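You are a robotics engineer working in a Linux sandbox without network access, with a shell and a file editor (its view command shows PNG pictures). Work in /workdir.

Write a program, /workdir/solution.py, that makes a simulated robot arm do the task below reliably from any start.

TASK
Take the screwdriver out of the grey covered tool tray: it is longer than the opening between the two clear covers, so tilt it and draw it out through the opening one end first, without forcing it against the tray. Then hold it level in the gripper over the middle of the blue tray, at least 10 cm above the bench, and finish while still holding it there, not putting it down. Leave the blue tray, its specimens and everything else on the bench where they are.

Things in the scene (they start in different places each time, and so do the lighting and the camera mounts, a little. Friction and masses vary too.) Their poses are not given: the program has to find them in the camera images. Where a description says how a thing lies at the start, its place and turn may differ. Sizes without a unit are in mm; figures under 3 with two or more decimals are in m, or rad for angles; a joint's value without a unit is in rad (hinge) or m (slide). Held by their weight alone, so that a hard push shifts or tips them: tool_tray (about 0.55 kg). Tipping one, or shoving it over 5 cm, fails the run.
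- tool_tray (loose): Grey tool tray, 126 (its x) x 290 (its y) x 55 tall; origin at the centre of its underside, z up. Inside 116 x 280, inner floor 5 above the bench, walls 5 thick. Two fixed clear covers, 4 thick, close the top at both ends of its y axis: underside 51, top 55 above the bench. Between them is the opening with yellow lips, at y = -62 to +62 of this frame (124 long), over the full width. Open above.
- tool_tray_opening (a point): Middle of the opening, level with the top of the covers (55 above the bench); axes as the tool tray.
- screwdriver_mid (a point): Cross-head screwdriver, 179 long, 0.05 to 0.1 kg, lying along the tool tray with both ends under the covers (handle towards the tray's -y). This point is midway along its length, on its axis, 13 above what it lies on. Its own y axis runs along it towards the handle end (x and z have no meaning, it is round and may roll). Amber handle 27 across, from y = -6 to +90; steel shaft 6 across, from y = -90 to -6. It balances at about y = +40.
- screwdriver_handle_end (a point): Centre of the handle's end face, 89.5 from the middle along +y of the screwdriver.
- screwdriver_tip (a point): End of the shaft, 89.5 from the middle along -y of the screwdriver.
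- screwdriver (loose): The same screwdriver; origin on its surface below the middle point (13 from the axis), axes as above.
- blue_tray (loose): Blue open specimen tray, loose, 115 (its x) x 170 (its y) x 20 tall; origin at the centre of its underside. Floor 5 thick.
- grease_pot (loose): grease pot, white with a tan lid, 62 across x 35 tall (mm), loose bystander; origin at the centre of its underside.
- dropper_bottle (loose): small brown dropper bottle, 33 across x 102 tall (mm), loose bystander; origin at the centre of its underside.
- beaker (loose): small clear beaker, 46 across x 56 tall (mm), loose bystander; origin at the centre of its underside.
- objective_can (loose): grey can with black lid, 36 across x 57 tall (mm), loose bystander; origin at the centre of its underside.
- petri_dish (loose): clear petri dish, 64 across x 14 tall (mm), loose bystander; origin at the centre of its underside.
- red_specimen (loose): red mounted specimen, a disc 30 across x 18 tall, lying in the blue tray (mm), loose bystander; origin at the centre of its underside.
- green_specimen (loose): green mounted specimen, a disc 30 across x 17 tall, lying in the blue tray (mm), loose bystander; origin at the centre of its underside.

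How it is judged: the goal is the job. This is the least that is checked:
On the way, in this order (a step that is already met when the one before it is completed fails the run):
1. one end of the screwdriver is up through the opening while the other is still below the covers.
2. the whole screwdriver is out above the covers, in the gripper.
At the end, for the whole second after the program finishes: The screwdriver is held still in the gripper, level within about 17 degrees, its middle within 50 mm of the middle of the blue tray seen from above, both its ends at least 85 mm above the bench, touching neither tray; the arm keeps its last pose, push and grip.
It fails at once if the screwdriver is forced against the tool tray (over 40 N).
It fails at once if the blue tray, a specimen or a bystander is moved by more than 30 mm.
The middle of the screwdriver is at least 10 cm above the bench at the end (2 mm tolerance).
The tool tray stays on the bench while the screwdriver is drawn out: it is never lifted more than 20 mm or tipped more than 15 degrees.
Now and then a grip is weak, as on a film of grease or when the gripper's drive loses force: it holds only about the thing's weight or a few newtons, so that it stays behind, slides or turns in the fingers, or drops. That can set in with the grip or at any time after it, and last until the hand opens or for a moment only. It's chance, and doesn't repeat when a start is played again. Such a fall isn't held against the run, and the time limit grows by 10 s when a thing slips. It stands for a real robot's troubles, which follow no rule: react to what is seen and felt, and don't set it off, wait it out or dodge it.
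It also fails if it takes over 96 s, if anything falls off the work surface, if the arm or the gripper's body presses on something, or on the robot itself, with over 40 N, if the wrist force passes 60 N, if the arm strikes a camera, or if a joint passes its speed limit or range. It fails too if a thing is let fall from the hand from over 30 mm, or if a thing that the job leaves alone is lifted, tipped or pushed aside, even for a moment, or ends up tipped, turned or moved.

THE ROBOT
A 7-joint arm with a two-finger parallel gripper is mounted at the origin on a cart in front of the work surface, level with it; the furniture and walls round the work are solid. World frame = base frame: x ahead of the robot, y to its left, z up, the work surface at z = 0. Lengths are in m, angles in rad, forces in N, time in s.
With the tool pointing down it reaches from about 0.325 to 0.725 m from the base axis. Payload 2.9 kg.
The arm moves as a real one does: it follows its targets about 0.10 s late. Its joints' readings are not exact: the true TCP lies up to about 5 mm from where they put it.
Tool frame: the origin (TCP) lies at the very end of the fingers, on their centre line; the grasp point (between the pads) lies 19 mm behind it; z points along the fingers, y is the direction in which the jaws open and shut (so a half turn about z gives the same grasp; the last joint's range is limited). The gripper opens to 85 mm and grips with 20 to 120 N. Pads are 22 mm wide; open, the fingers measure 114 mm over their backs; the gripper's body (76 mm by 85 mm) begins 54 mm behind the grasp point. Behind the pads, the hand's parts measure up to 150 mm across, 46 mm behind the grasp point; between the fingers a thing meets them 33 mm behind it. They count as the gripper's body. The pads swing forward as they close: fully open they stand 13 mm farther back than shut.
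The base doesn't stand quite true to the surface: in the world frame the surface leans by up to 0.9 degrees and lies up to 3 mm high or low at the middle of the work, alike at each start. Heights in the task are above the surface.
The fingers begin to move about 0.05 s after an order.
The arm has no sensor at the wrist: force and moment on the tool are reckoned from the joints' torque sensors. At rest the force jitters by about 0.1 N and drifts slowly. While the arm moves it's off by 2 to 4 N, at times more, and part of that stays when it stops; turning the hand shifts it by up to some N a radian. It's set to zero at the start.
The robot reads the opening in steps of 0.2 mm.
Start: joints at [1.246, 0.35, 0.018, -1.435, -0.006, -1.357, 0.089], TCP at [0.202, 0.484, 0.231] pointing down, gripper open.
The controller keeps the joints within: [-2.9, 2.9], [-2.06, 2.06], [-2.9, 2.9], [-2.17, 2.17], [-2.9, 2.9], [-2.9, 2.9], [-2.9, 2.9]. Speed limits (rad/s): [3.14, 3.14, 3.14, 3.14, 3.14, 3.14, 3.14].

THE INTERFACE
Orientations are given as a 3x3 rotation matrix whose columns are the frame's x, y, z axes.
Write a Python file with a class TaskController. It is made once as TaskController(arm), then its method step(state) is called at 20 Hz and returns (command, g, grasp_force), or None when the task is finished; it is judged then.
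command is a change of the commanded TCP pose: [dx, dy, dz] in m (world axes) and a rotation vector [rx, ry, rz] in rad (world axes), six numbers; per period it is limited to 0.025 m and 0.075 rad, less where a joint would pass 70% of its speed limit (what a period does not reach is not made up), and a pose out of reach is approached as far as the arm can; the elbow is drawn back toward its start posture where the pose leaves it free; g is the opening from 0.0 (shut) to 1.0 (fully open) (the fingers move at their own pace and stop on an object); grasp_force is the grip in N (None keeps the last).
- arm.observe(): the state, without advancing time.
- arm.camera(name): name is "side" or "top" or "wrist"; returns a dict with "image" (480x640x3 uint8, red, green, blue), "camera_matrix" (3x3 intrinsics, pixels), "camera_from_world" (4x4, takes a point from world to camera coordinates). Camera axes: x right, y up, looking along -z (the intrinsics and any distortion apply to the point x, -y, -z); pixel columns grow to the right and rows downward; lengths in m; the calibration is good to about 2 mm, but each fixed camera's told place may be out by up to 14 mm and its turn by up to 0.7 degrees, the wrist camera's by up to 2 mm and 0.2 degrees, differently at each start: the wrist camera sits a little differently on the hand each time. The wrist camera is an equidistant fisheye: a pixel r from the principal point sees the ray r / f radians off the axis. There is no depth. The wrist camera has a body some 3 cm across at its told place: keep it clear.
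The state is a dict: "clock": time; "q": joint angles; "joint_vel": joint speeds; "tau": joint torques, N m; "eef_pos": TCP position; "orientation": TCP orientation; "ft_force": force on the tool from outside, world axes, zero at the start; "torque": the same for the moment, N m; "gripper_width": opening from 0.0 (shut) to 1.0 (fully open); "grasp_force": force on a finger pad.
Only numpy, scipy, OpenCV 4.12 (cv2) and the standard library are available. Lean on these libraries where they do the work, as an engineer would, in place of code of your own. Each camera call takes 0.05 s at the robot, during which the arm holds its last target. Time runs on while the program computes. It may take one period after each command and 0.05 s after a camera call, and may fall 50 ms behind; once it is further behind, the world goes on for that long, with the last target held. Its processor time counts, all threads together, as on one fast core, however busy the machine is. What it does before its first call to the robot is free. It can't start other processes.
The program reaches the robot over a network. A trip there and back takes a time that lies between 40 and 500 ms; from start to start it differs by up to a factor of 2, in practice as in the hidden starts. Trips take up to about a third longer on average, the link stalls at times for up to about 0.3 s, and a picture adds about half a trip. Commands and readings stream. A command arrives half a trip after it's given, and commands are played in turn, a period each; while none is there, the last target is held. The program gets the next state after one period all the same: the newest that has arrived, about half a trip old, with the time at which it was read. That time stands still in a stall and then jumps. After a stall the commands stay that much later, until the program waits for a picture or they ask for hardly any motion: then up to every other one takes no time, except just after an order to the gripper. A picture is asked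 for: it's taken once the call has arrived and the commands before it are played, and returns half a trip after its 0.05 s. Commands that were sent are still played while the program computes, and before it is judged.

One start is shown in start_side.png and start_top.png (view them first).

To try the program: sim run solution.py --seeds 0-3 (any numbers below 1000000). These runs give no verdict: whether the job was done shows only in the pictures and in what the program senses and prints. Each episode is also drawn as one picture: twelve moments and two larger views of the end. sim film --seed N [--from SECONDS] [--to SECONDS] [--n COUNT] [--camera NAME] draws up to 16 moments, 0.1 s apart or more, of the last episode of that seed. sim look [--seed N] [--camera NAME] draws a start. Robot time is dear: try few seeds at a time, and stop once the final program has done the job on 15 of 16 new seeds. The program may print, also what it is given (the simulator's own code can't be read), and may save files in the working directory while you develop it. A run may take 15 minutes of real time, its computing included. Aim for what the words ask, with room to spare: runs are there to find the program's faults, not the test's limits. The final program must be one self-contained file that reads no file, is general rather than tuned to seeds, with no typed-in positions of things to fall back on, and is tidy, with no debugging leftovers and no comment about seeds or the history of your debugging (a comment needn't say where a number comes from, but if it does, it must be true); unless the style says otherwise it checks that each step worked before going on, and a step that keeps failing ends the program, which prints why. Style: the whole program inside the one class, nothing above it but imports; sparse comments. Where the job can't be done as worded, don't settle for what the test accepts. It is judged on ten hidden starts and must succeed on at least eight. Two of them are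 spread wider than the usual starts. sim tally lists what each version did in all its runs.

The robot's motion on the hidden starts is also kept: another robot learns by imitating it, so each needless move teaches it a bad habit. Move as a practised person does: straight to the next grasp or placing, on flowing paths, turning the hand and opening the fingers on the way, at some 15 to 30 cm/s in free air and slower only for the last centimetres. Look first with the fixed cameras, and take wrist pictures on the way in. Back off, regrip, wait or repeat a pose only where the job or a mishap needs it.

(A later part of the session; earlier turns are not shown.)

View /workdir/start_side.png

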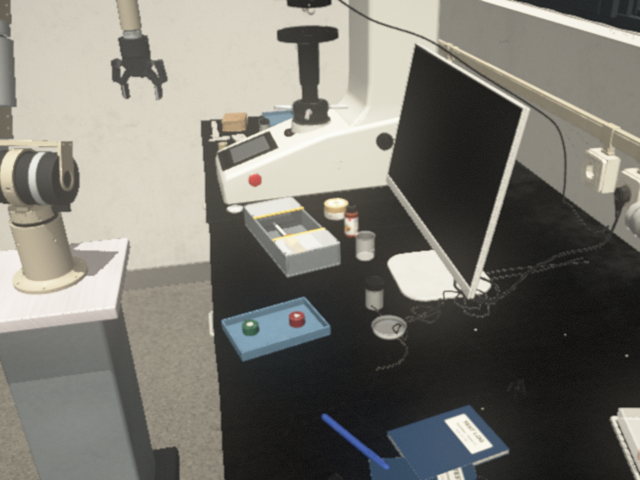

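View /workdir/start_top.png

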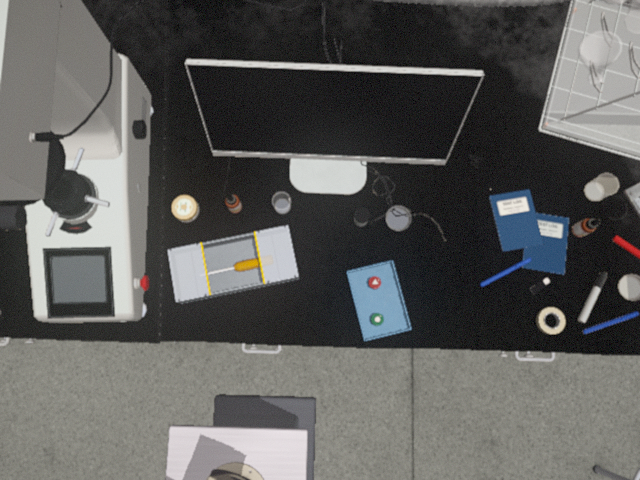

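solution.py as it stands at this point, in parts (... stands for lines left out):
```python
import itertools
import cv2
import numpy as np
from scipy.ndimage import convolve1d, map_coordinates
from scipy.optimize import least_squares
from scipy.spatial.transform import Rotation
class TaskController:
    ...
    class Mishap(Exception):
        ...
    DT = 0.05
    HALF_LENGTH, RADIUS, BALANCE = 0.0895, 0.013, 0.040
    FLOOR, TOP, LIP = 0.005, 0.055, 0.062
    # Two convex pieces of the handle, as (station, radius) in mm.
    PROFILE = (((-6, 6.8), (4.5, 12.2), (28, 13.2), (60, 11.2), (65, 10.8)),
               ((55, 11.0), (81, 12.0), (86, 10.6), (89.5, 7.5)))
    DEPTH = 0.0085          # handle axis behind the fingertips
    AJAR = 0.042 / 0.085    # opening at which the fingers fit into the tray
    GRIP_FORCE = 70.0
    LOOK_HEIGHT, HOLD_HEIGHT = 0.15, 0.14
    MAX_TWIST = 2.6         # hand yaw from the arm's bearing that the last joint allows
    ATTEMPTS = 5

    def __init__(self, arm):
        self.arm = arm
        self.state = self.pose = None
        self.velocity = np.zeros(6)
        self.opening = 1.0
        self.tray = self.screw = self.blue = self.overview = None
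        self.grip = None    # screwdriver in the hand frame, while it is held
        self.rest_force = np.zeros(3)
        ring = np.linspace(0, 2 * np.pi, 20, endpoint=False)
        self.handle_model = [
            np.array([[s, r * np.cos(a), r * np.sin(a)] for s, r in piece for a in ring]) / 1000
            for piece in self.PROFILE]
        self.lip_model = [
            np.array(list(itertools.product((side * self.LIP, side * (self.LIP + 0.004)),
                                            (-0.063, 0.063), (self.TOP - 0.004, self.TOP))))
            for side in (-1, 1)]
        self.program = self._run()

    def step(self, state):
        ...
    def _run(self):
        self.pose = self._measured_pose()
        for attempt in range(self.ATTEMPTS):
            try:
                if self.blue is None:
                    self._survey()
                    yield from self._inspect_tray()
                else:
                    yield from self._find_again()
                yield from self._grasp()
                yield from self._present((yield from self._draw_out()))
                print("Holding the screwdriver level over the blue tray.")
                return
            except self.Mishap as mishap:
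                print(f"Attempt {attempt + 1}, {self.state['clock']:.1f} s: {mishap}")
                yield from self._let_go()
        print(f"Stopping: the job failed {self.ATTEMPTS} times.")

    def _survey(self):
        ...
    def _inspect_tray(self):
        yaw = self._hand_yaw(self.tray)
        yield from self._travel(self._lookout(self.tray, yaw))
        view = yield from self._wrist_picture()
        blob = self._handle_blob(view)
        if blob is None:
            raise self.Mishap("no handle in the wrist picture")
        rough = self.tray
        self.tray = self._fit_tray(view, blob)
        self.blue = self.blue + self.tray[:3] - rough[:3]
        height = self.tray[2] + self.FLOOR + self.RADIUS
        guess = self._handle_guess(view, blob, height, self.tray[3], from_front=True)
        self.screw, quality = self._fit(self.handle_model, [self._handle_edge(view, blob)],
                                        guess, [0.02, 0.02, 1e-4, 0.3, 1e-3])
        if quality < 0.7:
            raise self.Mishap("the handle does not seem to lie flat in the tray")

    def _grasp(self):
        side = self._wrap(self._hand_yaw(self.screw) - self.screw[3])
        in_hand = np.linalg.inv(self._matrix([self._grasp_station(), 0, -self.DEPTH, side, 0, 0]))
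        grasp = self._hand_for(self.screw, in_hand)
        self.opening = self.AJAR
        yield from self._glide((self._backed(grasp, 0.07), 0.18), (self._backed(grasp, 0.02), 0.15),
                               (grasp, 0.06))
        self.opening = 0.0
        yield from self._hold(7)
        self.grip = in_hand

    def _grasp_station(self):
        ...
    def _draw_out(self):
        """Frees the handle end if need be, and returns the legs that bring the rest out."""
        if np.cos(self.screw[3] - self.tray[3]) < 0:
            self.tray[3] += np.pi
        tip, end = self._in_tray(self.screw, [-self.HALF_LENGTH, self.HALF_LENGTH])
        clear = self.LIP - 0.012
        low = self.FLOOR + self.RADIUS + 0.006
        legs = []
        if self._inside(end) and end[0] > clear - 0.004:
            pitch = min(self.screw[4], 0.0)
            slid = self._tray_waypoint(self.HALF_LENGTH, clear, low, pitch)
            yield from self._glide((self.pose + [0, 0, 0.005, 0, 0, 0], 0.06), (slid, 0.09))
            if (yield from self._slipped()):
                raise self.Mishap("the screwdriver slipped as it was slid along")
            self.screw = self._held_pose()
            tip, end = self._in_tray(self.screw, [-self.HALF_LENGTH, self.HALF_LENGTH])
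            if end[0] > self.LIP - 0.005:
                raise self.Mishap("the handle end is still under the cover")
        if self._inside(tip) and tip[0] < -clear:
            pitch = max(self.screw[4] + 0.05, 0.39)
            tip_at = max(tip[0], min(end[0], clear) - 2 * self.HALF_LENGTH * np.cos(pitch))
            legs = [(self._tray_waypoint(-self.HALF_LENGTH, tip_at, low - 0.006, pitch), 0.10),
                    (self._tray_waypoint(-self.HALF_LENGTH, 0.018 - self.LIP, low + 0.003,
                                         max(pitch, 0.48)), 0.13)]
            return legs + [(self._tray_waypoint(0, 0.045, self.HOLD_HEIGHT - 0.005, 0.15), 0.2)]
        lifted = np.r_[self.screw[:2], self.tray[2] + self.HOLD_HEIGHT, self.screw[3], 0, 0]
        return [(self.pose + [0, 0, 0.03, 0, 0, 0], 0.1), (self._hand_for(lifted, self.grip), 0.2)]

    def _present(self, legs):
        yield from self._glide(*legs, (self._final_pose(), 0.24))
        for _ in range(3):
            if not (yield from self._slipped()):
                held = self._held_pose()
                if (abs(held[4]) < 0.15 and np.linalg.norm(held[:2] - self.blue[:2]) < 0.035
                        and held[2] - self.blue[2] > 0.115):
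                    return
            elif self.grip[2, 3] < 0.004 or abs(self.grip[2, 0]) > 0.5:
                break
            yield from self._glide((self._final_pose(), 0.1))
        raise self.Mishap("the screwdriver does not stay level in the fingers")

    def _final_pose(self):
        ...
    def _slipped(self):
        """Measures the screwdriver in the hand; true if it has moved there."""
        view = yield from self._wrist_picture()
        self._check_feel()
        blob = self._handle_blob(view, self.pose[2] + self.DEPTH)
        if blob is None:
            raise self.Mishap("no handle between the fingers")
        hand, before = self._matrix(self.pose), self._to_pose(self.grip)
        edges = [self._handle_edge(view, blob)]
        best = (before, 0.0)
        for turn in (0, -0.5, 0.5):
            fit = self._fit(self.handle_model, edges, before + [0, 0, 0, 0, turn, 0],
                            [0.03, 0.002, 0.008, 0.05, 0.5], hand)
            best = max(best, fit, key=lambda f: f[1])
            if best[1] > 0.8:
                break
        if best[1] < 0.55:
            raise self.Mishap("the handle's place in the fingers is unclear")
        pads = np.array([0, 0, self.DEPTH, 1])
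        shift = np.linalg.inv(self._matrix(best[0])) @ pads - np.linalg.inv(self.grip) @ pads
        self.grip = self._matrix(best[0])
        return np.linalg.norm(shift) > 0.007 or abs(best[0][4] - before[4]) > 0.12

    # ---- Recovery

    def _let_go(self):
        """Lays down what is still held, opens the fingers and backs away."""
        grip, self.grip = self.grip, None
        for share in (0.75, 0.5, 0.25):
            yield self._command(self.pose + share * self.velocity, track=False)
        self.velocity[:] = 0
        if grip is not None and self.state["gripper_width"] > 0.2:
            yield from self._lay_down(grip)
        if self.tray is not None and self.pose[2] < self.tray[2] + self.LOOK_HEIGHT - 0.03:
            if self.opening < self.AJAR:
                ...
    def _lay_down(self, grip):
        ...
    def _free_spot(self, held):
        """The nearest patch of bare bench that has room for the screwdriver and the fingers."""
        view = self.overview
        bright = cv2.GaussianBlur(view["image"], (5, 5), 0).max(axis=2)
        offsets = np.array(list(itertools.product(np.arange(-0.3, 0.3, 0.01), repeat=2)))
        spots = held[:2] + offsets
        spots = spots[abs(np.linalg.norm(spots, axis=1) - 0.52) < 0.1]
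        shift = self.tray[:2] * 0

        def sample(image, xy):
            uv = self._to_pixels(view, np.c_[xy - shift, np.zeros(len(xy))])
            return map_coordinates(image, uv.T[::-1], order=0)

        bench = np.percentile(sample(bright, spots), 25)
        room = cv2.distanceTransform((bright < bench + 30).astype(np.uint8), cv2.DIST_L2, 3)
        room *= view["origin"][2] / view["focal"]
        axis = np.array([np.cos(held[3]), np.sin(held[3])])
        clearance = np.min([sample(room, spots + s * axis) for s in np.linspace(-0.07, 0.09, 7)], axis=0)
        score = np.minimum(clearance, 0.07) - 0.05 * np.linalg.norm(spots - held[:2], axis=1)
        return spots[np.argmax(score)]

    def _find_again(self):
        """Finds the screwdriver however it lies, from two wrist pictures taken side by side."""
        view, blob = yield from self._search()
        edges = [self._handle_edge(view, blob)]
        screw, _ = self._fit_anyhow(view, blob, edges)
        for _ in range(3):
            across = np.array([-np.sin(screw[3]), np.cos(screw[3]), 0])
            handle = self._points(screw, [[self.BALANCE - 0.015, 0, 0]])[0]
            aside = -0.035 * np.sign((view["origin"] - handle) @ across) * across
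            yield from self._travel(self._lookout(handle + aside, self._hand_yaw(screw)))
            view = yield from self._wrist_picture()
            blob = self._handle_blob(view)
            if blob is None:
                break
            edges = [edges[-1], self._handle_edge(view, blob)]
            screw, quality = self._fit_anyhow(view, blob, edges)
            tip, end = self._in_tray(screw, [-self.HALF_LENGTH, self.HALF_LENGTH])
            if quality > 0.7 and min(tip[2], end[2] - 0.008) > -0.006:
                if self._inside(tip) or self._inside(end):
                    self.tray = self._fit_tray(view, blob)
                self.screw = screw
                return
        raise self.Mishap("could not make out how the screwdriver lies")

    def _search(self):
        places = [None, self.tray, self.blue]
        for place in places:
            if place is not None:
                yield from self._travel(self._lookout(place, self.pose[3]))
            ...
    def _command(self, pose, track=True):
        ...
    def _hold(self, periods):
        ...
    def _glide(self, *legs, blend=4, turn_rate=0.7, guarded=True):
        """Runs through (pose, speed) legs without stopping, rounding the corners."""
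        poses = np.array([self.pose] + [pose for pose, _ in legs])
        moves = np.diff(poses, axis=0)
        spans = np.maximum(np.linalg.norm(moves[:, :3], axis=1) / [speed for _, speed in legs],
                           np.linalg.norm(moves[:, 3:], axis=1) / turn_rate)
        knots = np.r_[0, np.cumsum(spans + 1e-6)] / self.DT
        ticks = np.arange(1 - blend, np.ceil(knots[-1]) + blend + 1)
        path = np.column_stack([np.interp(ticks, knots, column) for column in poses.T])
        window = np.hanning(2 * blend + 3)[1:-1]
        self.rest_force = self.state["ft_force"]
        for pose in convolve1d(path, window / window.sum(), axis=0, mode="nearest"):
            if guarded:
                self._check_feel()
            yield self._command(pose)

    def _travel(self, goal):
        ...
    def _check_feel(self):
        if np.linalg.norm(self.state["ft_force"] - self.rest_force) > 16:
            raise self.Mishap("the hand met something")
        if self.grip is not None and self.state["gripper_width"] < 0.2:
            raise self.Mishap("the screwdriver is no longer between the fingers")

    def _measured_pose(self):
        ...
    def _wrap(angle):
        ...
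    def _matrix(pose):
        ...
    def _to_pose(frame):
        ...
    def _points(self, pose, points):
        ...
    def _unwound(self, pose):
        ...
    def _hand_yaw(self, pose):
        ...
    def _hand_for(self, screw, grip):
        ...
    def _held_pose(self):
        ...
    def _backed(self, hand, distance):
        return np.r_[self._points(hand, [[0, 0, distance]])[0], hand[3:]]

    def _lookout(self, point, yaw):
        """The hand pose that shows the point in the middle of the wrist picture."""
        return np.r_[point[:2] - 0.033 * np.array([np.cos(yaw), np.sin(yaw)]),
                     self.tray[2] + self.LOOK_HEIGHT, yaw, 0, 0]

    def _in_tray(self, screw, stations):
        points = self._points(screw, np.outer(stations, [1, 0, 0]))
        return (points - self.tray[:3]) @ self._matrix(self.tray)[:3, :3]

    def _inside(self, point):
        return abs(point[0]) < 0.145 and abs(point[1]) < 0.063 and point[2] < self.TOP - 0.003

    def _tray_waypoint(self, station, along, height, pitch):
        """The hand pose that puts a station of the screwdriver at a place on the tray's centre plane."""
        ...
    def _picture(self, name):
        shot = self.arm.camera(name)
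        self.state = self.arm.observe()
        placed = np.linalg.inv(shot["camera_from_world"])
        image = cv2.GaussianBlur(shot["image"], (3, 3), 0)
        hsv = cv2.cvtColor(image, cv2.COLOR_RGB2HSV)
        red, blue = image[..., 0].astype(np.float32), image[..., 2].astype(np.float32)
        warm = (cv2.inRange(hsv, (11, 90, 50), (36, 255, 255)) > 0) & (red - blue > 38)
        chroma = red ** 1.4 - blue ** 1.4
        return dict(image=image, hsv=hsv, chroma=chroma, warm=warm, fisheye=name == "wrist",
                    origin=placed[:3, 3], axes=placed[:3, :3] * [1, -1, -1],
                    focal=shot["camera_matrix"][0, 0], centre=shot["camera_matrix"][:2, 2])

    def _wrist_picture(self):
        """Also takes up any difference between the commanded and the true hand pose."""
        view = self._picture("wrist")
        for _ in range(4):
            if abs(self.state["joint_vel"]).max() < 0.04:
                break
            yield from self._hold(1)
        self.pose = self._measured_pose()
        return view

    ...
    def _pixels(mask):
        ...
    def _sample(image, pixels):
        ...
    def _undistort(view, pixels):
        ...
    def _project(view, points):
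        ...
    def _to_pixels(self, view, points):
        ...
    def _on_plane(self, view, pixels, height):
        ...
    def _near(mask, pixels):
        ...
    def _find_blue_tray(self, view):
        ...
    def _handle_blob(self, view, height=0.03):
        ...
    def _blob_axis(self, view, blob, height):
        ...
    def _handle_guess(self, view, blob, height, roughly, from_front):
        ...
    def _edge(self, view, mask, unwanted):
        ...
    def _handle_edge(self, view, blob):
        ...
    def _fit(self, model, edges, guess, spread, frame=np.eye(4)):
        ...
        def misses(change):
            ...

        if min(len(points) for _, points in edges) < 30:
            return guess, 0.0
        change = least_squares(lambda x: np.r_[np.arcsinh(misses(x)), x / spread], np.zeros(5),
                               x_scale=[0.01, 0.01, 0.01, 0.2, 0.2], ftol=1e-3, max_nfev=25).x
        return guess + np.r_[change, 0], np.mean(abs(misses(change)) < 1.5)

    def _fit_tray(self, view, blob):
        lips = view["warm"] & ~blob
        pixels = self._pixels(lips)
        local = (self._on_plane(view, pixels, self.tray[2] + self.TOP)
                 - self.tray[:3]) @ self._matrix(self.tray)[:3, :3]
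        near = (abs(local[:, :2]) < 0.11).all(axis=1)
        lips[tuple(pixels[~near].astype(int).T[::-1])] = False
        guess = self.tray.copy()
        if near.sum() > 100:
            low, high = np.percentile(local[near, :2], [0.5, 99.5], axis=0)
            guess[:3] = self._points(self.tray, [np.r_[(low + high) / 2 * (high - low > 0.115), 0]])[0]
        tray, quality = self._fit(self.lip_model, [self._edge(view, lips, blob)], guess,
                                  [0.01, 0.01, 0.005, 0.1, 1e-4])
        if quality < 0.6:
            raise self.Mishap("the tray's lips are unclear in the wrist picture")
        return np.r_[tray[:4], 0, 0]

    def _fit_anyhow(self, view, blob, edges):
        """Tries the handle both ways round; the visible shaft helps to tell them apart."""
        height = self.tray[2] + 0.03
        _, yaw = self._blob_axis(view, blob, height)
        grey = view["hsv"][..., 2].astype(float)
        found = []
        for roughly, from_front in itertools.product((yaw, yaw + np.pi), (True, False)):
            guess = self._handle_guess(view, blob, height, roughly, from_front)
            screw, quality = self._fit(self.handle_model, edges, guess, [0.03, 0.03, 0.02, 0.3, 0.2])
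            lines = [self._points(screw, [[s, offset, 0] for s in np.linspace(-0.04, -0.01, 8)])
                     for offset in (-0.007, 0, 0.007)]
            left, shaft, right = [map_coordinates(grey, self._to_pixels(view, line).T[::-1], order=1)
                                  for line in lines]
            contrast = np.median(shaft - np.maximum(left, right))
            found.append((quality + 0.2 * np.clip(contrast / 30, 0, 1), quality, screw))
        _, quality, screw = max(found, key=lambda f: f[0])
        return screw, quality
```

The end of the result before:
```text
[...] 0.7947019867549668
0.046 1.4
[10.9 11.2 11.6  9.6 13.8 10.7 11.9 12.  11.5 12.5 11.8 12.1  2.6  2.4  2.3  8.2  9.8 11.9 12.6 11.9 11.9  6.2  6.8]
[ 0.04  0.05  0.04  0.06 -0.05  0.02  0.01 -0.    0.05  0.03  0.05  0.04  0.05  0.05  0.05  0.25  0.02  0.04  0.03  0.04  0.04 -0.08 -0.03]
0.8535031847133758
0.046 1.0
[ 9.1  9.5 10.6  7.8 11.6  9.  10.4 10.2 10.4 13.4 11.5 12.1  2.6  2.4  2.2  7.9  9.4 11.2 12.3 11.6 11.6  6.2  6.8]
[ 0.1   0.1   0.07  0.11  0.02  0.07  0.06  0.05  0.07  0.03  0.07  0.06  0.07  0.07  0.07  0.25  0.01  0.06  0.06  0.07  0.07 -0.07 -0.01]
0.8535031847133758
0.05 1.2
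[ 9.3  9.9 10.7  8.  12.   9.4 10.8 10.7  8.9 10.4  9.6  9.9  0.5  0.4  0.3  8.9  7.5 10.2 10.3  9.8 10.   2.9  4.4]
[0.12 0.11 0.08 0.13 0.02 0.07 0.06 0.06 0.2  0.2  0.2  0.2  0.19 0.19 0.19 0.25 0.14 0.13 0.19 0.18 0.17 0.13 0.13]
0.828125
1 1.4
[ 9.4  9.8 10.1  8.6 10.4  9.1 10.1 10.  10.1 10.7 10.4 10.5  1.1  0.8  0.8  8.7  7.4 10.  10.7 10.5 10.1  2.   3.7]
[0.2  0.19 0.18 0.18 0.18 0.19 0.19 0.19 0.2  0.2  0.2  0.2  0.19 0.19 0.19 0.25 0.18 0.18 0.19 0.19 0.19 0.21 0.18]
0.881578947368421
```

```bash
cd /workdir; python3 - <<'E'
s=open('solution.py').read()
def rep(a,b):
    global s
    assert s.count(a)==1,a
    s=s.replace(a,b)
rep("GRIP_FORCE = 70.0","GRIP_FORCE = 50.0")
rep("""        self.rest_force = np.zeros(3)
""","""        self.seen = None    # the same, as last measured in a wrist picture
        self.mount = None   # hand in the wrist camera's frame
""")
rep("""        self.rest_force = self.state["ft_force"]
""","")
rep("""        if np.linalg.norm(self.state["ft_force"] - self.rest_force) > 16:
""","""        if np.linalg.norm(self.state["ft_force"]) > 24:
            self.velocity[:] = 0
""")
rep("""        yield from self._hold(7)
        self.grip = in_hand""","""        yield from self._hold(3)
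        self.grip, self.seen = in_hand, None""")
rep("pitch = min(self.screw[4], 0.0)","pitch = self.screw[4] - 0.15 if self.screw[4] < -0.12 else 0.0")
rep("""            elif self.grip[2, 3] < 0.004 or abs(self.grip[2, 0]) > 0.5:
""","""            elif abs(self.grip[2, 0]) > 0.5 or self._pads_on(self.grip)[2] > 0.005:
""")
a=s.index("        hand, before = self._matrix(self.pose)");b=s.index("    # ---- Recovery")
s=s[:a]+'''        edges = [self._handle_edge(view, blob)]
        fits = []
        for turn in (0, -0.5, 0.5):
            fits.append(self._fit(self.handle_model, edges, self._to_pose(self.grip) + [0, 0, 0, 0, turn, 0],
                                  [0.03, 0.002, 0.006, 0.05, 0.5], view["frame"] @ self.mount))
            if fits[-1][1] > 0.75:
                break
        pose, quality = max(fits, key=lambda fit: fit[1])
        if quality < 0.55:
            raise self.Mishap("the handle's place in the fingers is unclear")
        now, before = self._matrix(pose), self.seen
        self.seen = now
        slipped = self._differs(now, self.grip, 0.008, 0.18) or (
            before is not None and self._differs(now, before, 0.004, 0.1))
        if slipped:
            self.grip = now
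        return slipped

    def _pads_on(self, grip):
        """Where the planned point of contact lies in the screwdriver's frame."""
        return np.linalg.solve(grip, [0, 0, self.DEPTH, 1])[:3]

    def _differs(self, grip, other, shift, turn):
        return (np.linalg.norm(self._pads_on(grip) - self._pads_on(other)) > shift
                or abs(np.arcsin(grip[2, 0]) - np.arcsin(other[2, 0])) > turn)

'''+s[b:]
rep("""        placed = np.linalg.inv(shot["camera_from_world"])""","""        frame = np.linalg.inv(shot["camera_from_world"]) * [1, -1, -1, 1]""")
rep("""origin=placed[:3, 3], axes=placed[:3, :3] * [1, -1, -1],""","""frame=frame, origin=frame[:3, 3], axes=frame[:3, :3],""")
rep("""        view = self._picture("wrist")
        for _""","""        view = self._picture("wrist")
        if self.mount is None:
            self.mount = np.linalg.solve(view["frame"], self._matrix(self._measured_pose()))
        for _""")
rep("aside = -0.035 *","aside = -0.055 *")
rep("""        shift = self.tray[:2] * 0

        def sample(image, xy):
            uv = self._to_pixels(view, np.c_[xy - shift, np.zeros(len(xy))])
            return map_coordinates(image, uv.T[::-1], order=0)
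""","""
        def sample(image, xy):
            return self._sample(image, self._to_pixels(view, np.c_[xy, np.zeros(len(xy))]))
""")
rep("""        self.blue = self.blue + self.tray[:3] - rough[:3]
""","""        top_error = self.tray[:3] - rough[:3]
        self.blue += top_error
        self.overview["origin"] += top_error
""")
rep("""        grey = view["hsv"][..., 2].astype(float)
""","")
rep("""[map_coordinates(grey, self._to_pixels(view, line).T[::-1], order=1)""","""[self._sample(view["hsv"][..., 2], self._to_pixels(view, line))""")
open('solution.py','w').write(s)
E
sed -i 's/\[14:\]/[16:]/' mkdev.py; python3 mkdev.py; sim run dev.py --seeds 0,3,5,6
```

```text
seed 0: ran (13.25 s)
  peaks (forces smoothed over 0.04 s; joint_speed as a share of its limit): {'wrist_N': 12.88, 'joint_speed': 0.34}
  printed:
      t4.4 lip 1 [ 0.4717 -0.1024  0.0007  4.4529  0.    ] d [ 0.0006 -0.0004  0.0007  0.0213  0.    ] q1.00 7ms
      t4.4 hdl 1 [ 0.4778 -0.1001  0.0187  4.494   0.0001] d [ 0.0001  0.0005  0.     -0.0005  0.0001] q1.00 8ms
      t7.8 hdl 1 [ 0.0383  0.0001  0.0128 -3.1405 -0.0277] d [-0.0007  0.0001  0.0043  0.0011 -0.0277] q0.92 7ms
      t11.7 hdl 1 [ 0.0385  0.0002  0.0139 -3.1373 -0.0581] d [-0.0005  0.0002  0.0054  0.0043 -0.0581] q0.95 7ms
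    Holding the screwdriver level over the blue tray.
      width 0.294 0.294 force 50.7 qmax [1.24 0.69 0.38 1.87 0.32 1.36 1.81] blue [ 0.5931 -0.3973  0.0007]
seed 3: ran (13.44 s)
  peaks (forces smoothed over 0.04 s; joint_speed as a share of its limit): {'wrist_N': 11.05, 'joint_speed': 0.34}
  printed:
      t4.8 lip 1 [ 0.4433 -0.3593 -0.0011  4.7686  0.    ] d [ 0.0004 -0.0002 -0.0011  0.0098  0.    ] q1.00 8ms
      t4.8 hdl 1 [ 0.439  -0.3624  0.0169  4.7597  0.    ] d [-0.      0.0002  0.      0.0001  0.    ] q0.89 3ms
      t8.1 hdl 1 [ 0.0345  0.0008  0.0127  3.1494 -0.0655] d [ 0.0015  0.0008  0.0042  0.0078 -0.0655] q0.87 8ms
      t12.0 hdl 1 [ 0.0346  0.0008  0.0131  3.1482 -0.0669] d [ 0.0016  0.0008  0.0046  0.0066 -0.0669] q0.87 8ms
    Holding the screwdriver level over the blue tray.
      width 0.292 0.292 force 51.2 qmax [1.24 0.74 0.52 1.91 0.29 1.36 2.38] blue [ 0.515  -0.0682 -0.0011]
seed 5: ran (13.34 s)
  peaks (forces smoothed over 0.04 s; joint_speed as a share of its limit): {'wrist_N': 13.48, 'joint_speed': 0.32}
  printed:
      t4.5 lip 1 [ 0.4341 -0.2473 -0.0015  4.6014  0.    ] d [ 0.0003 -0.0005 -0.0015  0.0161  0.    ] q1.00 7ms
      t4.5 hdl 1 [ 0.4405 -0.2466  0.0164  4.5906 -0.0001] d [ 0.0001  0.0004 -0.     -0.0009 -0.0001] q1.00 3ms
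      t7.7 hdl 1 [ 0.0392 -0.001   0.0119  3.1471 -0.0608] d [ 0.0022 -0.001   0.0034  0.0055 -0.0608] q0.90 7ms
      t11.9 hdl 1 [ 0.0393 -0.0009  0.0123  3.1494 -0.0568] d [ 0.0023 -0.0009  0.0038  0.0078 -0.0568] q0.89 7ms
    Holding the screwdriver level over the blue tray.
      width 0.294 0.294 force 50.0 qmax [1.24 0.63 0.51 1.91 0.34 1.36 2.08] blue [ 0.6322  0.032  -0.0015]
seed 6: ran (13.05 s)
  peaks (forces smoothed over 0.04 s; joint_speed as a share of its limit): {'wrist_N': 10.11, 'joint_speed': 0.3}
  printed:
      t3.8 lip 1 [0.4395 0.0534 0.0039 4.6525 0.    ] d [-0.0001  0.0002  0.0039  0.0036  0.    ] q1.00 7ms
      t3.8 hdl 1 [ 0.4344  0.0452  0.0219  4.5947 -0.    ] d [ 0.0001  0.0002 -0.     -0.0015 -0.    ] q1.00 4ms
      t7.2 hdl 1 [ 0.0253 -0.0003  0.0106  3.1519 -0.1107] d [-0.0017 -0.0003  0.0021  0.0103 -0.1107] q0.92 8ms
      t11.5 hdl 1 [ 0.0251 -0.0004  0.0093  3.1482 -0.0637] d [-0.0019 -0.0004  0.0008  0.0066 -0.0637] q0.92 7ms
    Holding the screwdriver level over the blue tray.
      width 0.292 0.292 force 50.9 qmax [1.24 0.6  0.32 1.95 0.32 1.36 2.02] blue [ 0.5296 -0.3651  0.0039]
seed 0 drawn, picture: /workdir/pics/film_11_0.png
seed 3 drawn, picture: /workdir/pics/film_11_3.png
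seed 5 drawn, picture: /workdir/pics/film_11_5.png
seed 6 drawn, picture: /workdir/pics/film_11_6.png
4 run
```

```bash
cd /workdir; sim film --seed 6 --from 5 --to 11 --n 16 --camera side
```

View /workdir/pics/film_11_6.png

```text
picture: /workdir/pics/part_0_6.png
```

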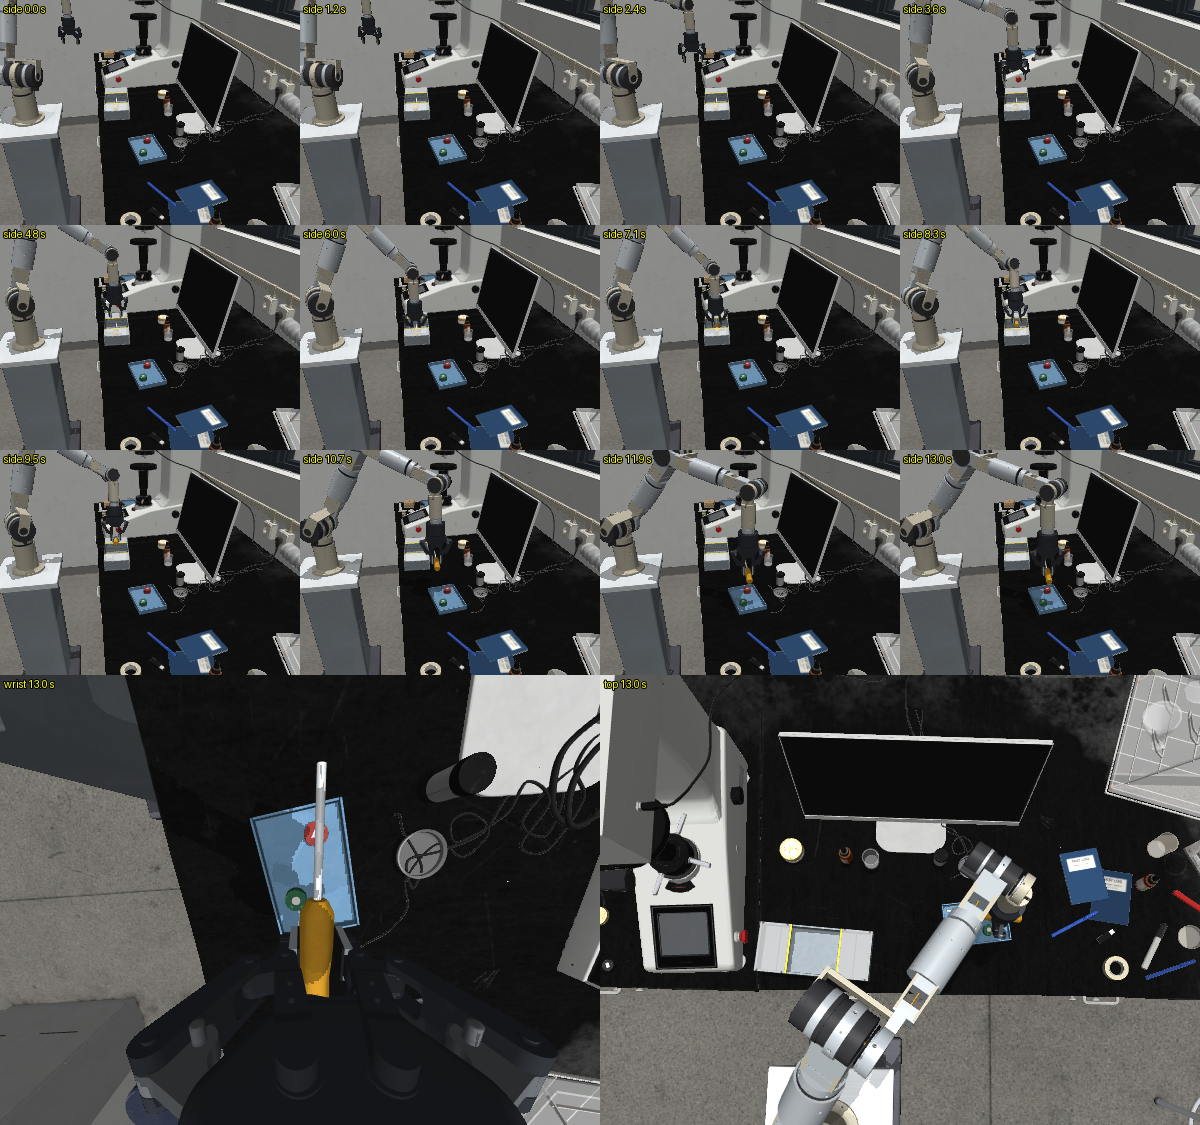

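```bash
cd /workdir; cat > clr.py <<'E'
exec(open('show.py').read())
n=int(sys.argv[1]);verbose=len(sys.argv)>2
for f in F[-n:]:
    log,pics,notes=pickle.load(open(f,'rb'));tray=[x[2] for x in notes if x[1]][0];scr=[x[2] for x in notes if not x[1]][0]
    if (tray[:3,0]@scr[:3,0])<0: tray=tray@np.diag([-1,-1,1,1])
    G=None;cl=[];up=[];rows=[]
    for st,p,g,h in log:
        t.state=st;H=t._matrix(t._measured_pose())
        if G is None and st['grasp_force']>20: G=np.linalg.inv(H)@scr;t0=st['clock'];z0=(np.linalg.inv(tray)@H)[2,3];lat=G[1,3]+G[1,0]*.035
        if G is None: continue
        S=np.linalg.inv(tray)@H@G;s=np.arange(-.0895,.0896,.001);P=S[:3,3]+np.outer(s,S[:3,0]);r=np.where(s<-.006,.003,.013)
        dy=np.maximum(np.maximum(.062-abs(P[:,0]),abs(P[:,0])-.145),0);dz=np.maximum(np.maximum(.051-P[:,2],P[:,2]-.055),0)
        keep=s<.085
        tip,end=P[0],P[-1];rad=np.array([S[2,0],0,-S[0,0]])
        d=np.hypot(dy,dz)-r
        cor=np.array([end+k*.012*rad for k in np.linspace(-1,1,9)]);d2=np.hypot(np.maximum(.062-abs(cor[:,0]),0),np.maximum(np.maximum(.051-cor[:,2],cor[:,2]-.055),0))
        cl.append((d[s<.076].min(),d2.min(),tip[0]+.14 if tip[2]<.055 else 1,tip[2]-.008))
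        if abs(end[0])<.062 and tip[2]<.051: up.append(end[2])
        rows.append((st['clock'],tip[[0,2]]*1e3,end[[0,2]]*1e3,st['ft_force']))
    print('fingertip over floor %.1f lat %.1f'%((z0-.005)*1e3,lat*1e3),'clear body/end/wall/tipfloor',(np.min(cl,0)*1e3).round(1),'end z in opening',round(max(up)*1e3),'final',(H@G)[:3,3],'pitch',S[2,0].round(3))
    if verbose and f==F[-1]:
        for r in rows[:75:2]: print(round(r[0],2),r[1].round(),r[2].round(),r[3].round(1))
E
python3 clr.py 4 v; python3 -c "
exec(open('show.py').read())
import itertools
W=[p for p in pickle.load(open(sorted(glob.glob('data/q_*'))[-1],'rb'))[1] if p['name']=='wrist']+pickle.load(open(sorted(glob.glob('data/r_*'))[-1],'rb'))[1][:2]
for c in W:
    v=view(c);t.tray=np.array([.4657,-.389,0,-1.555,0,0]);print(t._fit_tray(v,t._handle_blob(v)))
"
```

```text
fingertip over floor 4.1 lat -0.1 clear body/end/wall/tipfloor [ 6.9  7.4 10.6  9.6] end z in opening 90 final [ 0.5424 -0.3136  0.1396] pitch 0.058
fingertip over floor 3.9 lat -0.5 clear body/end/wall/tipfloor [6.1 6.8 9.3 9.8] end z in opening 93 final [ 0.5085 -0.1091  0.139 ] pitch 0.023
fingertip over floor 4.4 lat 0.3 clear body/end/wall/tipfloor [ 8.9  7.8 10.6  9.2] end z in opening 87 final [ 0.5048 -0.292   0.1442] pitch 0.041
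fingertip over floor 3.3 lat 0.3 clear body/end/wall/tipfloor [ 4.   8.5 10.1  9.8] end z in opening 93 final [ 0.6021 -0.0187  0.1403] pitch 0.028
6.57 [-91.  18.] [88. 18.] [ 1.8 -0.1  5.5]
6.67 [-91.  18.] [88. 18.] [-0.3  1.3 13.6]
6.77 [-91.  18.] [88. 18.] [ 1.5 -1.5  7.5]
6.86 [-92.  18.] [87. 18.] [ 1.2 -1.8 -0.3]
6.97 [-95.  20.] [84. 20.] [ 1.3  0.1 -1.2]
7.06 [-101.   22.] [78. 22.] [-0.5 -1.8 -0.8]
7.74 [-130.   25.] [49. 25.] [-0.4 -1.4 -1.8]
7.84 [-129.   25.] [50. 25.] [-0.3 -1.5 -2.3]
7.93 [-129.   25.] [50. 25.] [-0.7 -1.4 -2.1]
8.04 [-129.   25.] [50. 25.] [-0.4 -1.2 -1.8]
8.12 [-129.   25.] [50. 25.] [-0.9 -0.5 -2.2]
8.24 [-128.   24.] [51. 26.] [-0.2 -1.  -1.9]
8.34 [-123.   24.] [55. 30.] [-0.2 -2.1  0.1]
8.44 [-124.   23.] [54. 38.] [ 0.5  0.  -1.6]
8.53 [-123.   22.] [54. 48.] [ 0.9 -0.2 -0.5]
8.64 [-123.   21.] [52. 59.] [ 1.7 -0.7 -1. ]
8.73 [-124.   21.] [49. 69.] [ 0.2  0.6 -1.2]
8.83 [-119.   23.] [50. 81.] [ 1.  -0.4  0.4]
8.94 [-111.   24.] [55. 90.] [ 0.3  0.8 -1.8]
9.04 [-99.  24.] [65. 95.] [ 1.2  1.4 -0.9]
9.14 [-86.  24.] [77. 98.] [ 1.3  0.9 -0.6]
9.24 [-72.  25.] [ 90. 102.] [1.2 0.1 0.3]
9.34 [-59.  28.] [102. 106.] [ 0.8  0.4 -0.3]
9.43 [-48.  32.] [113. 110.] [-0.2 -0.2 -2.3]
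9.54 [-42.  45.] [122. 117.] [ 1.1 -0.2 -2.3]
9.63 [-41.  61.] [127. 124.] [ 2.6  1.5 -0.4]
9.74 [-40.  82.] [132. 132.] [ 1.2 -0.1 -1.8]
9.84 [-38. 100.] [136. 139.] [ 0.3 -0.3 -1. ]
9.93 [-41. 112.] [135. 145.] [ 0.3 -3.3 -1.2]
10.04 [-60. 119.] [117. 145.] [ 1.4 -0.5 -1.5]
10.14 [-82. 122.] [ 95. 146.] [ 1.9 -0.5 -2.3]
10.24 [-105.  124.] [ 73. 146.] [-0.1 -0.9 -2.1]
10.34 [-128.  128.] [ 50. 148.] [-0.8 -1.4  0.2]
10.44 [-152.  130.] [ 26. 149.] [ 0.7  1.6 -0.3]
10.54 [-173.  131.] [  5. 148.] [ 0.9 -2.  -1.3]
10.64 [-195.  132.] [-17. 148.] [-0.3 -1.1 -0.5]
10.73 [-215.  133.] [-37. 147.] [ 0.5 -2.   0.6]
10.83 [-237.  134.] [-58. 147.] [0.1 0.1 0.7]
[ 0.4658 -0.3892 -0.0015 -1.5543  0.      0.    ]
[ 0.465  -0.3893 -0.0012 -1.554   0.      0.    ]
[ 0.4578 -0.3908  0.0158 -1.5537  0.      0.    ]
[ 0.4637 -0.3877 -0.0019 -1.5544  0.      0.    ]
[ 0.4636 -0.3884 -0.0017 -1.5555  0.      0.    ]
[ 0.4635 -0.388  -0.0018 -1.5534  0.      0.    ]
```

```bash
cd /workdir; python3 -c "
exec(open('show.py').read())
W=[p for p in pickle.load(open(sorted(glob.glob('data/q_*'))[-1],'rb'))[1] if p['name']=='wrist']
v=view(W[2]);t.tray=np.array([.4657,-.389,0,-1.555,0,0]);b=t._handle_blob(v)
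f=t._fit
def ff(m,e,g,s): print(g,len(e[0][1]));global E;E=e;return f(m,e,g,s)
t._fit=ff
x=t._fit_tray(v,b)
im=draw(v,t._matrix(x),E[0][1],2,t.lip_model);m=cv2.resize((v['warm']*120+b*120).astype(np.uint8),None,fx=2,fy=2)
cv2.imwrite('m.png',np.hstack([im[:,200:1100],np.dstack([m]*3)[:,200:1100]]))
"
```

View /workdir/m.png

```text
[ 0.4651 -0.3904  0.     -1.555   0.      0.    ] 414
```

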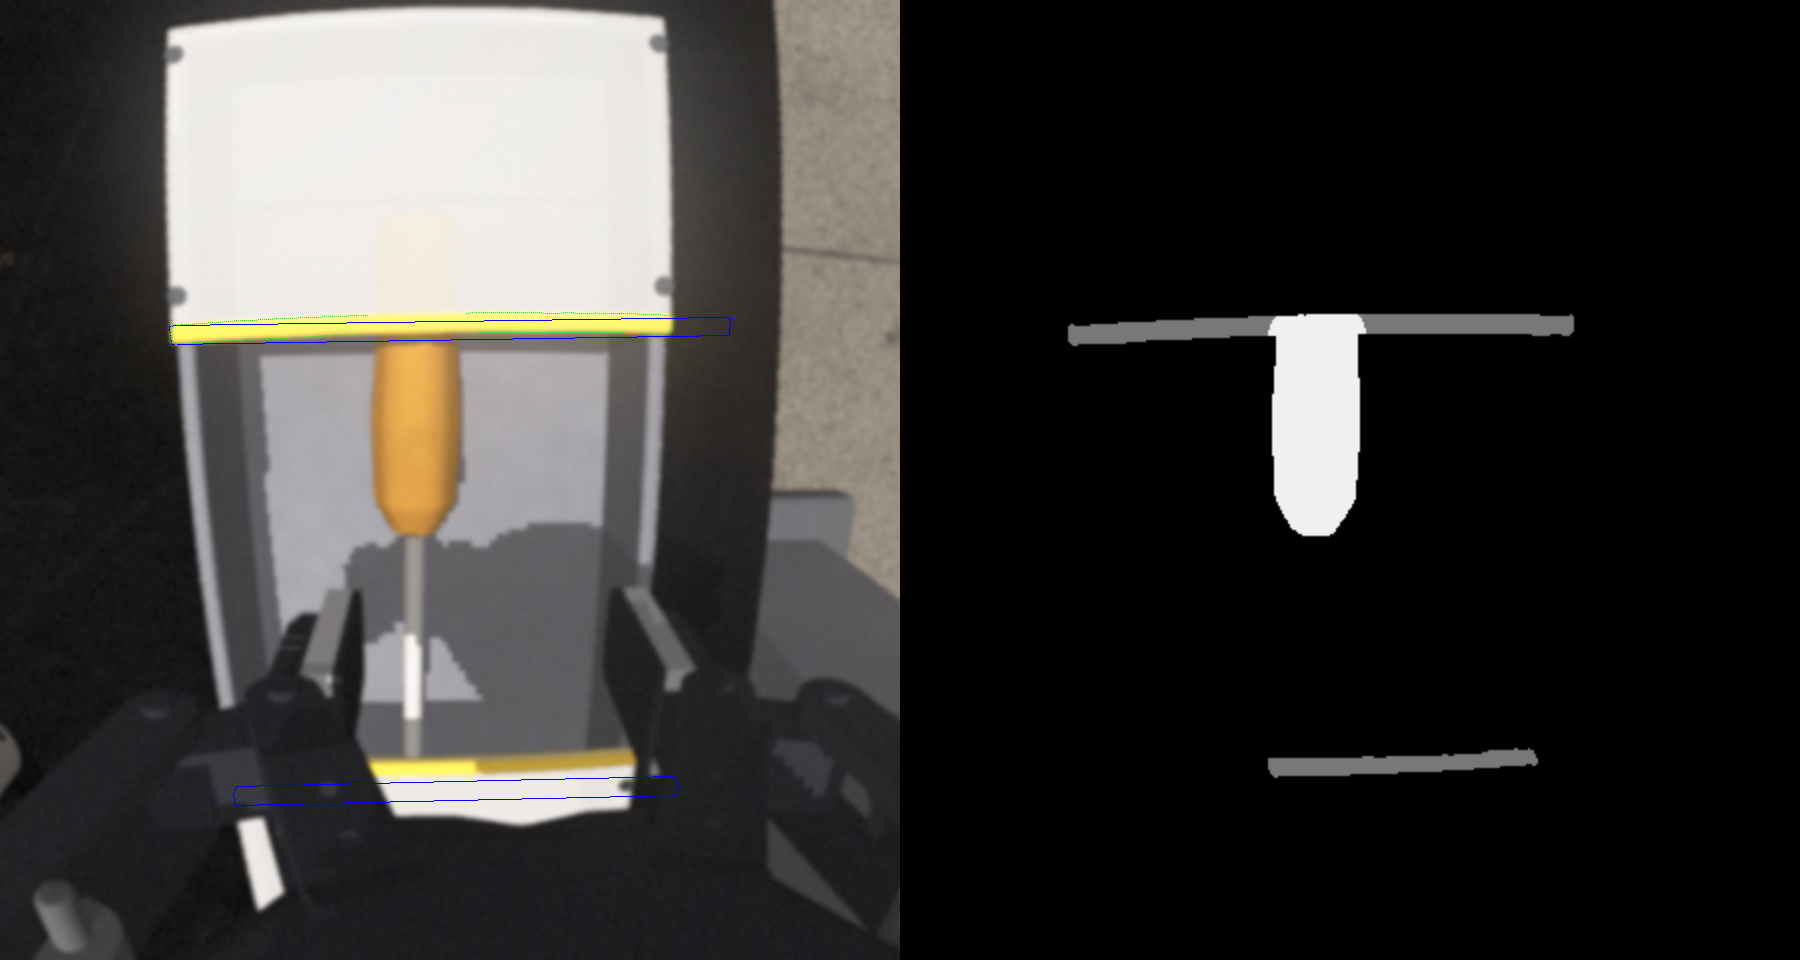

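```bash
cd /workdir; python3 - <<'E'
s=open('solution.py').read()
def rep(a,b):
    global s
    assert s.count(a)==1,a
    s=s.replace(a,b)
rep("""                    self._survey()
                    yield from""","""                    self._survey()
                if self.screw is None:
                    yield from""")
a=s.index("    def _fit_tray");b=s.index("    def _fit_anyhow")
s=s[:a]+'''    def _fit_tray(self, view, blob):
        """Refines the tray's pose from its lips; its height only on the first look."""
        lips = view["warm"] & ~blob
        pixels = self._pixels(lips)
        local = self._in_tray_frame(self._on_plane(view, pixels, self.tray[2] + self.TOP))
        near = (abs(local[:, :2]) < 0.11).all(axis=1)
        lips[tuple(pixels[~near].astype(int).T[::-1])] = False
        guess, first = self.tray.copy(), self.screw is None
        if first:
            if min((local[near, 0] < -0.02).sum(), (local[near, 0] > 0.02).sum()) < 200:
                raise self.Mishap("the tray's lips are not both in the wrist picture")
            middle = np.percentile(local[near, :2], [1, 99], axis=0).mean(axis=0)
            guess[:3] = self._points(self.tray, [np.r_[middle, 0]])[0]
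        tray, quality = self._fit(self.lip_model, [self._edge(view, lips, blob)], guess,
                                  [0.01, 0.01, 0.005 if first else 1e-5, 0.1, 1e-4])
        if quality > 0.7:
            return np.r_[tray[:4], 0, 0]
        if first:
            raise self.Mishap("the tray's lips are unclear in the wrist picture")
        return self.tray

'''+s[b:]
rep("""    def _in_tray(self, screw, stations):
        points = self._points(screw, np.outer(stations, [1, 0, 0]))
        return (points - self.tray[:3]) @ self._matrix(self.tray)[:3, :3]
""","""    def _in_tray_frame(self, points):
        return (points - self.tray[:3]) @ self._matrix(self.tray)[:3, :3]

    def _in_tray(self, screw, stations):
        return self._in_tray_frame(self._points(screw, np.outer(stations, [1, 0, 0])))
""")
open('solution.py','w').write(s)
E
python3 mkdev.py; sim run dev.py --seeds 10-19 | grep -v drawn | cut -c1-170
```

```text
seed 10: ran (12.7 s)
  peaks (forces smoothed over 0.04 s; joint_speed as a share of its limit): {'wrist_N': 10.98, 'joint_speed': 0.26}
  printed:
      t3.7 lip 1 [ 0.5193 -0.0045  0.001   4.5273  0.    ] d [0.0002 0.     0.001  0.0172 0.    ] q1.00 12ms
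      t3.7 hdl 1 [ 0.5255 -0.0011  0.019   4.5342 -0.    ] d [ 0.0001  0.0003 -0.     -0.0018 -0.    ] q1.00 8ms
      t6.8 hdl 1 [ 0.0385  0.0014  0.012   3.1419 -0.0346] d [-0.0015  0.0014  0.0035  0.0003 -0.0346] q0.94 9ms
      t11.1 hdl 1 [ 0.0384  0.0014  0.0125  3.1417 -0.0441] d [-0.0016  0.0014  0.004   0.0001 -0.0441] q0.94 11ms
    Holding the screwdriver level over the blue tray.
      width 0.294 0.294 force 50.4 qmax [1.24 0.9  0.26 1.76 0.32 1.47 2.06] blue [ 0.5277 -0.4594  0.001 ]
seed 11: ran (12.37 s)
  peaks (forces smoothed over 0.04 s; joint_speed as a share of its limit): {'wrist_N': 10.73, 'joint_speed': 0.26}
  printed:
      t3.7 lip 1 [ 0.5179 -0.0411  0.0005  4.4583 -0.    ] d [ 0.0002  0.0001  0.0005  0.0085 -0.    ] q1.00 8ms
      t3.7 hdl 1 [ 0.5187 -0.0445  0.0185  4.4774  0.    ] d [ 0.0002  0.0005 -0.     -0.002   0.    ] q1.00 8ms
      t6.8 hdl 1 [ 0.0302 -0.0006  0.0115  3.1424 -0.0607] d [-0.0018 -0.0006  0.003   0.0008 -0.0607] q0.90 7ms
      t10.8 hdl 1 [ 0.0303 -0.0008  0.011   3.1373 -0.0463] d [-0.0017 -0.0008  0.0025 -0.0043 -0.0463] q0.96 7ms
    Holding the screwdriver level over the blue tray.
      width 0.294 0.294 force 50.0 qmax [1.24 0.82 0.32 1.82 0.31 1.39 1.98] blue [ 0.5183 -0.4357  0.0005]
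seed 12: ran (13.52 s)
  peaks (forces smoothed over 0.04 s; joint_speed as a share of its limit): {'wrist_N': 11.79, 'joint_speed': 0.3}
  printed:
      t4.8 lip 1 [ 0.5403 -0.3548 -0.0004  4.542   0.    ] d [ 0.0003 -0.0003 -0.0004  0.0175  0.    ] q1.00 7ms
      t4.8 hdl 1 [ 0.543  -0.3646  0.0176  4.4932 -0.0001] d [ 0.0001  0.0005 -0.     -0.0017 -0.0001] q0.99 4ms
      t8.0 hdl 1 [ 0.0262  0.0013  0.012   3.1547 -0.0981] d [ 0.0002  0.0013  0.0035  0.0131 -0.0981] q0.92 7ms
      t12.1 hdl 1 [ 0.0262  0.0013  0.0122  3.1568 -0.0917] d [ 0.0002  0.0013  0.0037  0.0152 -0.0917] q0.91 8ms
    Holding the screwdriver level over the blue tray.
      width 0.294 0.294 force 51.3 qmax [1.24 0.87 0.44 1.89 0.34 1.36 2.  ] blue [ 0.5821 -0.0219 -0.0004]
seed 13: ran (14.81 s)
  peaks (forces smoothed over 0.04 s; joint_speed as a share of its limit): {'wrist_N': 10.55, 'joint_speed': 0.29}
  printed:
      t5.0 lip 1 [ 0.5277 -0.2698  0.0001  4.5889  0.    ] d [-0.     -0.0003  0.0001  0.0135  0.    ] q1.00 7ms
      t5.0 hdl 1 [ 0.5332 -0.2747  0.0181  4.5368 -0.    ] d [ 0.0001  0.0005 -0.     -0.0004 -0.    ] q0.98 4ms
      t8.5 hdl 1 [ 0.0299  0.0006  0.0109  3.1504 -0.1009] d [-0.0011  0.0006  0.0024  0.0088 -0.1009] q0.85 7ms
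      t13.3 hdl 1 [ 0.0296  0.0003  0.0094  3.1437 -0.0561] d [-0.0014  0.0003  0.0009  0.0021 -0.0561] q0.89 7ms
    Holding the screwdriver level over the blue tray.
      width 0.292 0.314 force 4.7 qmax [1.24 0.77 0.39 1.86 0.35 1.36 1.95] blue [0.6367 0.134  0.0001]
seed 14: ran (13.97 s)
  peaks (forces smoothed over 0.04 s; joint_speed as a share of its limit): {'wrist_N': 10.58, 'joint_speed': 0.32}
  printed:
      t5.0 lip 1 [ 0.5572 -0.3035 -0.0007  4.9232  0.    ] d [ 0.0001 -0.0004 -0.0007 -0.0012  0.    ] q1.00 12ms
      t5.0 hdl 1 [ 0.5578 -0.3001  0.0173  4.9382 -0.    ] d [-0.0003  0.0008 -0.      0.0003 -0.    ] q1.00 7ms
      t8.3 hdl 1 [ 0.039   0.0023  0.0119  3.144  -0.0331] d [ 0.      0.0023  0.0034  0.0024 -0.0331] q0.92 4ms
      t12.4 hdl 1 [ 0.0388  0.0022  0.012   3.1416 -0.0214] d [-0.0002  0.0022  0.0035 -0.     -0.0214] q0.86 11ms
    Holding the screwdriver level over the blue tray.
      width 0.294 0.294 force 51.3 qmax [1.24 0.86 0.36 1.84 0.31 1.36 2.29] blue [ 0.4812 -0.0197 -0.0007]
seed 15: ran (12.67 s)
  peaks (forces smoothed over 0.04 s; joint_speed as a share of its limit): {'wrist_N': 11.96, 'joint_speed': 0.3}
  printed:
      t4.2 lip 1 [ 0.4773 -0.0922  0.002   4.4666  0.    ] d [0.0001 0.0002 0.002  0.0095 0.    ] q1.00 7ms
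      t4.2 hdl 1 [ 0.4837 -0.0904  0.02    4.4722 -0.0001] d [ 0.0001  0.0005 -0.     -0.0017 -0.0001] q1.00 7ms
      t7.4 hdl 1 [ 0.0379  0.0023  0.0116  3.14   -0.0309] d [-0.0011  0.0023  0.0031 -0.0016 -0.0309] q0.94 7ms
      t11.2 hdl 1 [ 0.0378  0.0022  0.0115  3.1391 -0.021 ] d [-0.0012  0.0022  0.003  -0.0025 -0.021 ] q0.93 7ms
    Holding the screwdriver level over the blue tray.
      width 0.292 0.292 force 50.9 qmax [1.24 0.69 0.37 1.86 0.33 1.36 1.8 ] blue [ 0.5913 -0.3515  0.002 ]
seed 16: ran (13.34 s)
  peaks (forces smoothed over 0.04 s; joint_speed as a share of its limit): {'wrist_N': 10.37, 'joint_speed': 0.29}
  printed:
      t4.7 lip 1 [ 0.5742 -0.3029  0.0006  4.6356  0.    ] d [-0.0001 -0.0002  0.0006  0.0069  0.    ] q1.00 7ms
      t4.7 hdl 1 [ 0.5774 -0.3093  0.0186  4.5945 -0.    ] d [ 0.0003  0.0005 -0.     -0.0076 -0.    ] q0.99 3ms
      t7.8 hdl 1 [ 0.0291  0.0016  0.0118  3.1536 -0.0898] d [ 0.0001  0.0016  0.0033  0.012  -0.0898] q0.87 7ms
      t11.9 hdl 1 [ 0.0289  0.0015  0.0116  3.1449 -0.0224] d [-0.0001  0.0015  0.0031  0.0033 -0.0224] q0.91 10ms
    Holding the screwdriver level over the blue tray.
      width 0.292 0.303 force 25.2 qmax [1.24 0.87 0.38 1.85 0.35 1.38 2.02] blue [0.4968 0.0216 0.0006]
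seed 17: ran (12.41 s)
  peaks (forces smoothed over 0.04 s; joint_speed as a share of its limit): {'wrist_N': 12.18, 'joint_speed': 0.32}
  printed:
      t3.7 lip 1 [ 0.4482 -0.0614  0.0025  4.6452  0.    ] d [-0.0004  0.0001  0.0025  0.0087  0.    ] q1.00 7ms
      t3.7 hdl 1 [ 0.4421 -0.0663  0.0205  4.596  -0.    ] d [ 0.0001  0.0001 -0.     -0.0025 -0.    ] q1.00 4ms
      t6.9 hdl 1 [ 0.0285  0.0012  0.0117  3.1483 -0.093 ] d [-0.0015  0.0012  0.0032  0.0067 -0.093 ] q0.91 7ms
      t10.8 hdl 1 [ 0.0288  0.0012  0.0118  3.1462 -0.083 ] d [-0.0012  0.0012  0.0033  0.0046 -0.083 ] q0.91 11ms
    Holding the screwdriver level over the blue tray.
      width 0.292 0.292 force 50.9 qmax [1.24 0.84 0.4  1.9  0.35 1.4  2.09] blue [ 0.5573 -0.3907  0.0025]
seed 18: ran (13.47 s)
  peaks (forces smoothed over 0.04 s; joint_speed as a share of its limit): {'wrist_N': 9.97, 'joint_speed': 0.27}
  printed:
      t4.8 lip 1 [ 0.5578 -0.3085  0.0001  4.4868  0.    ] d [ 0.     -0.0002  0.0001  0.0257  0.    ] q1.00 7ms
      t4.8 hdl 1 [ 0.5525 -0.3117  0.0181  4.5353  0.    ] d [-0.0001 -0.0004  0.      0.0005  0.    ] q0.99 7ms
      t8.0 hdl 1 [ 0.0331  0.0001  0.0114 -3.1378 -0.0602] d [ 0.0021  0.0001  0.0029  0.0038 -0.0602] q0.87 10ms
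      t12.0 hdl 1 [ 0.0332  0.      0.012  -3.1376 -0.0715] d [ 0.0022  0.      0.0035  0.004  -0.0715] q0.87 11ms
    Holding the screwdriver level over the blue tray.
      width 0.292 0.292 force 51.4 qmax [1.24 0.83 0.39 1.86 0.34 1.36 1.91] blue [0.6129 0.0102 0.0001]
seed 19: ran (13.72 s)
  peaks (forces smoothed over 0.04 s; joint_speed as a share of its limit): {'wrist_N': 10.12, 'joint_speed': 0.29}
  printed:
      t5.0 lip 1 [ 0.5389 -0.3545 -0.0019  4.4751  0.    ] d [-0.     -0.0007 -0.0019  0.0008  0.    ] q1.00 11ms
      t5.0 hdl 1 [ 0.5453 -0.3498  0.0161  4.4617 -0.    ] d [ 0.0001  0.0004 -0.      0.0007 -0.    ] q1.00 7ms
      t8.2 hdl 1 [ 0.0395  0.0023  0.0128  3.1431 -0.0461] d [-0.0005  0.0023  0.0043  0.0015 -0.0461] q0.93 11ms
      t12.2 hdl 1 [0.0393 0.002  0.0105 3.1365 0.0284] d [-0.0007  0.002   0.002  -0.0051  0.0284] q0.94 12ms
    Holding the screwdriver level over the blue tray.
      width 0.294 0.294 force 50.8 qmax [1.24 0.87 0.42 1.88 0.34 1.37 1.92] blue [ 0.4945 -0.0521 -0.0019]
10 run
```

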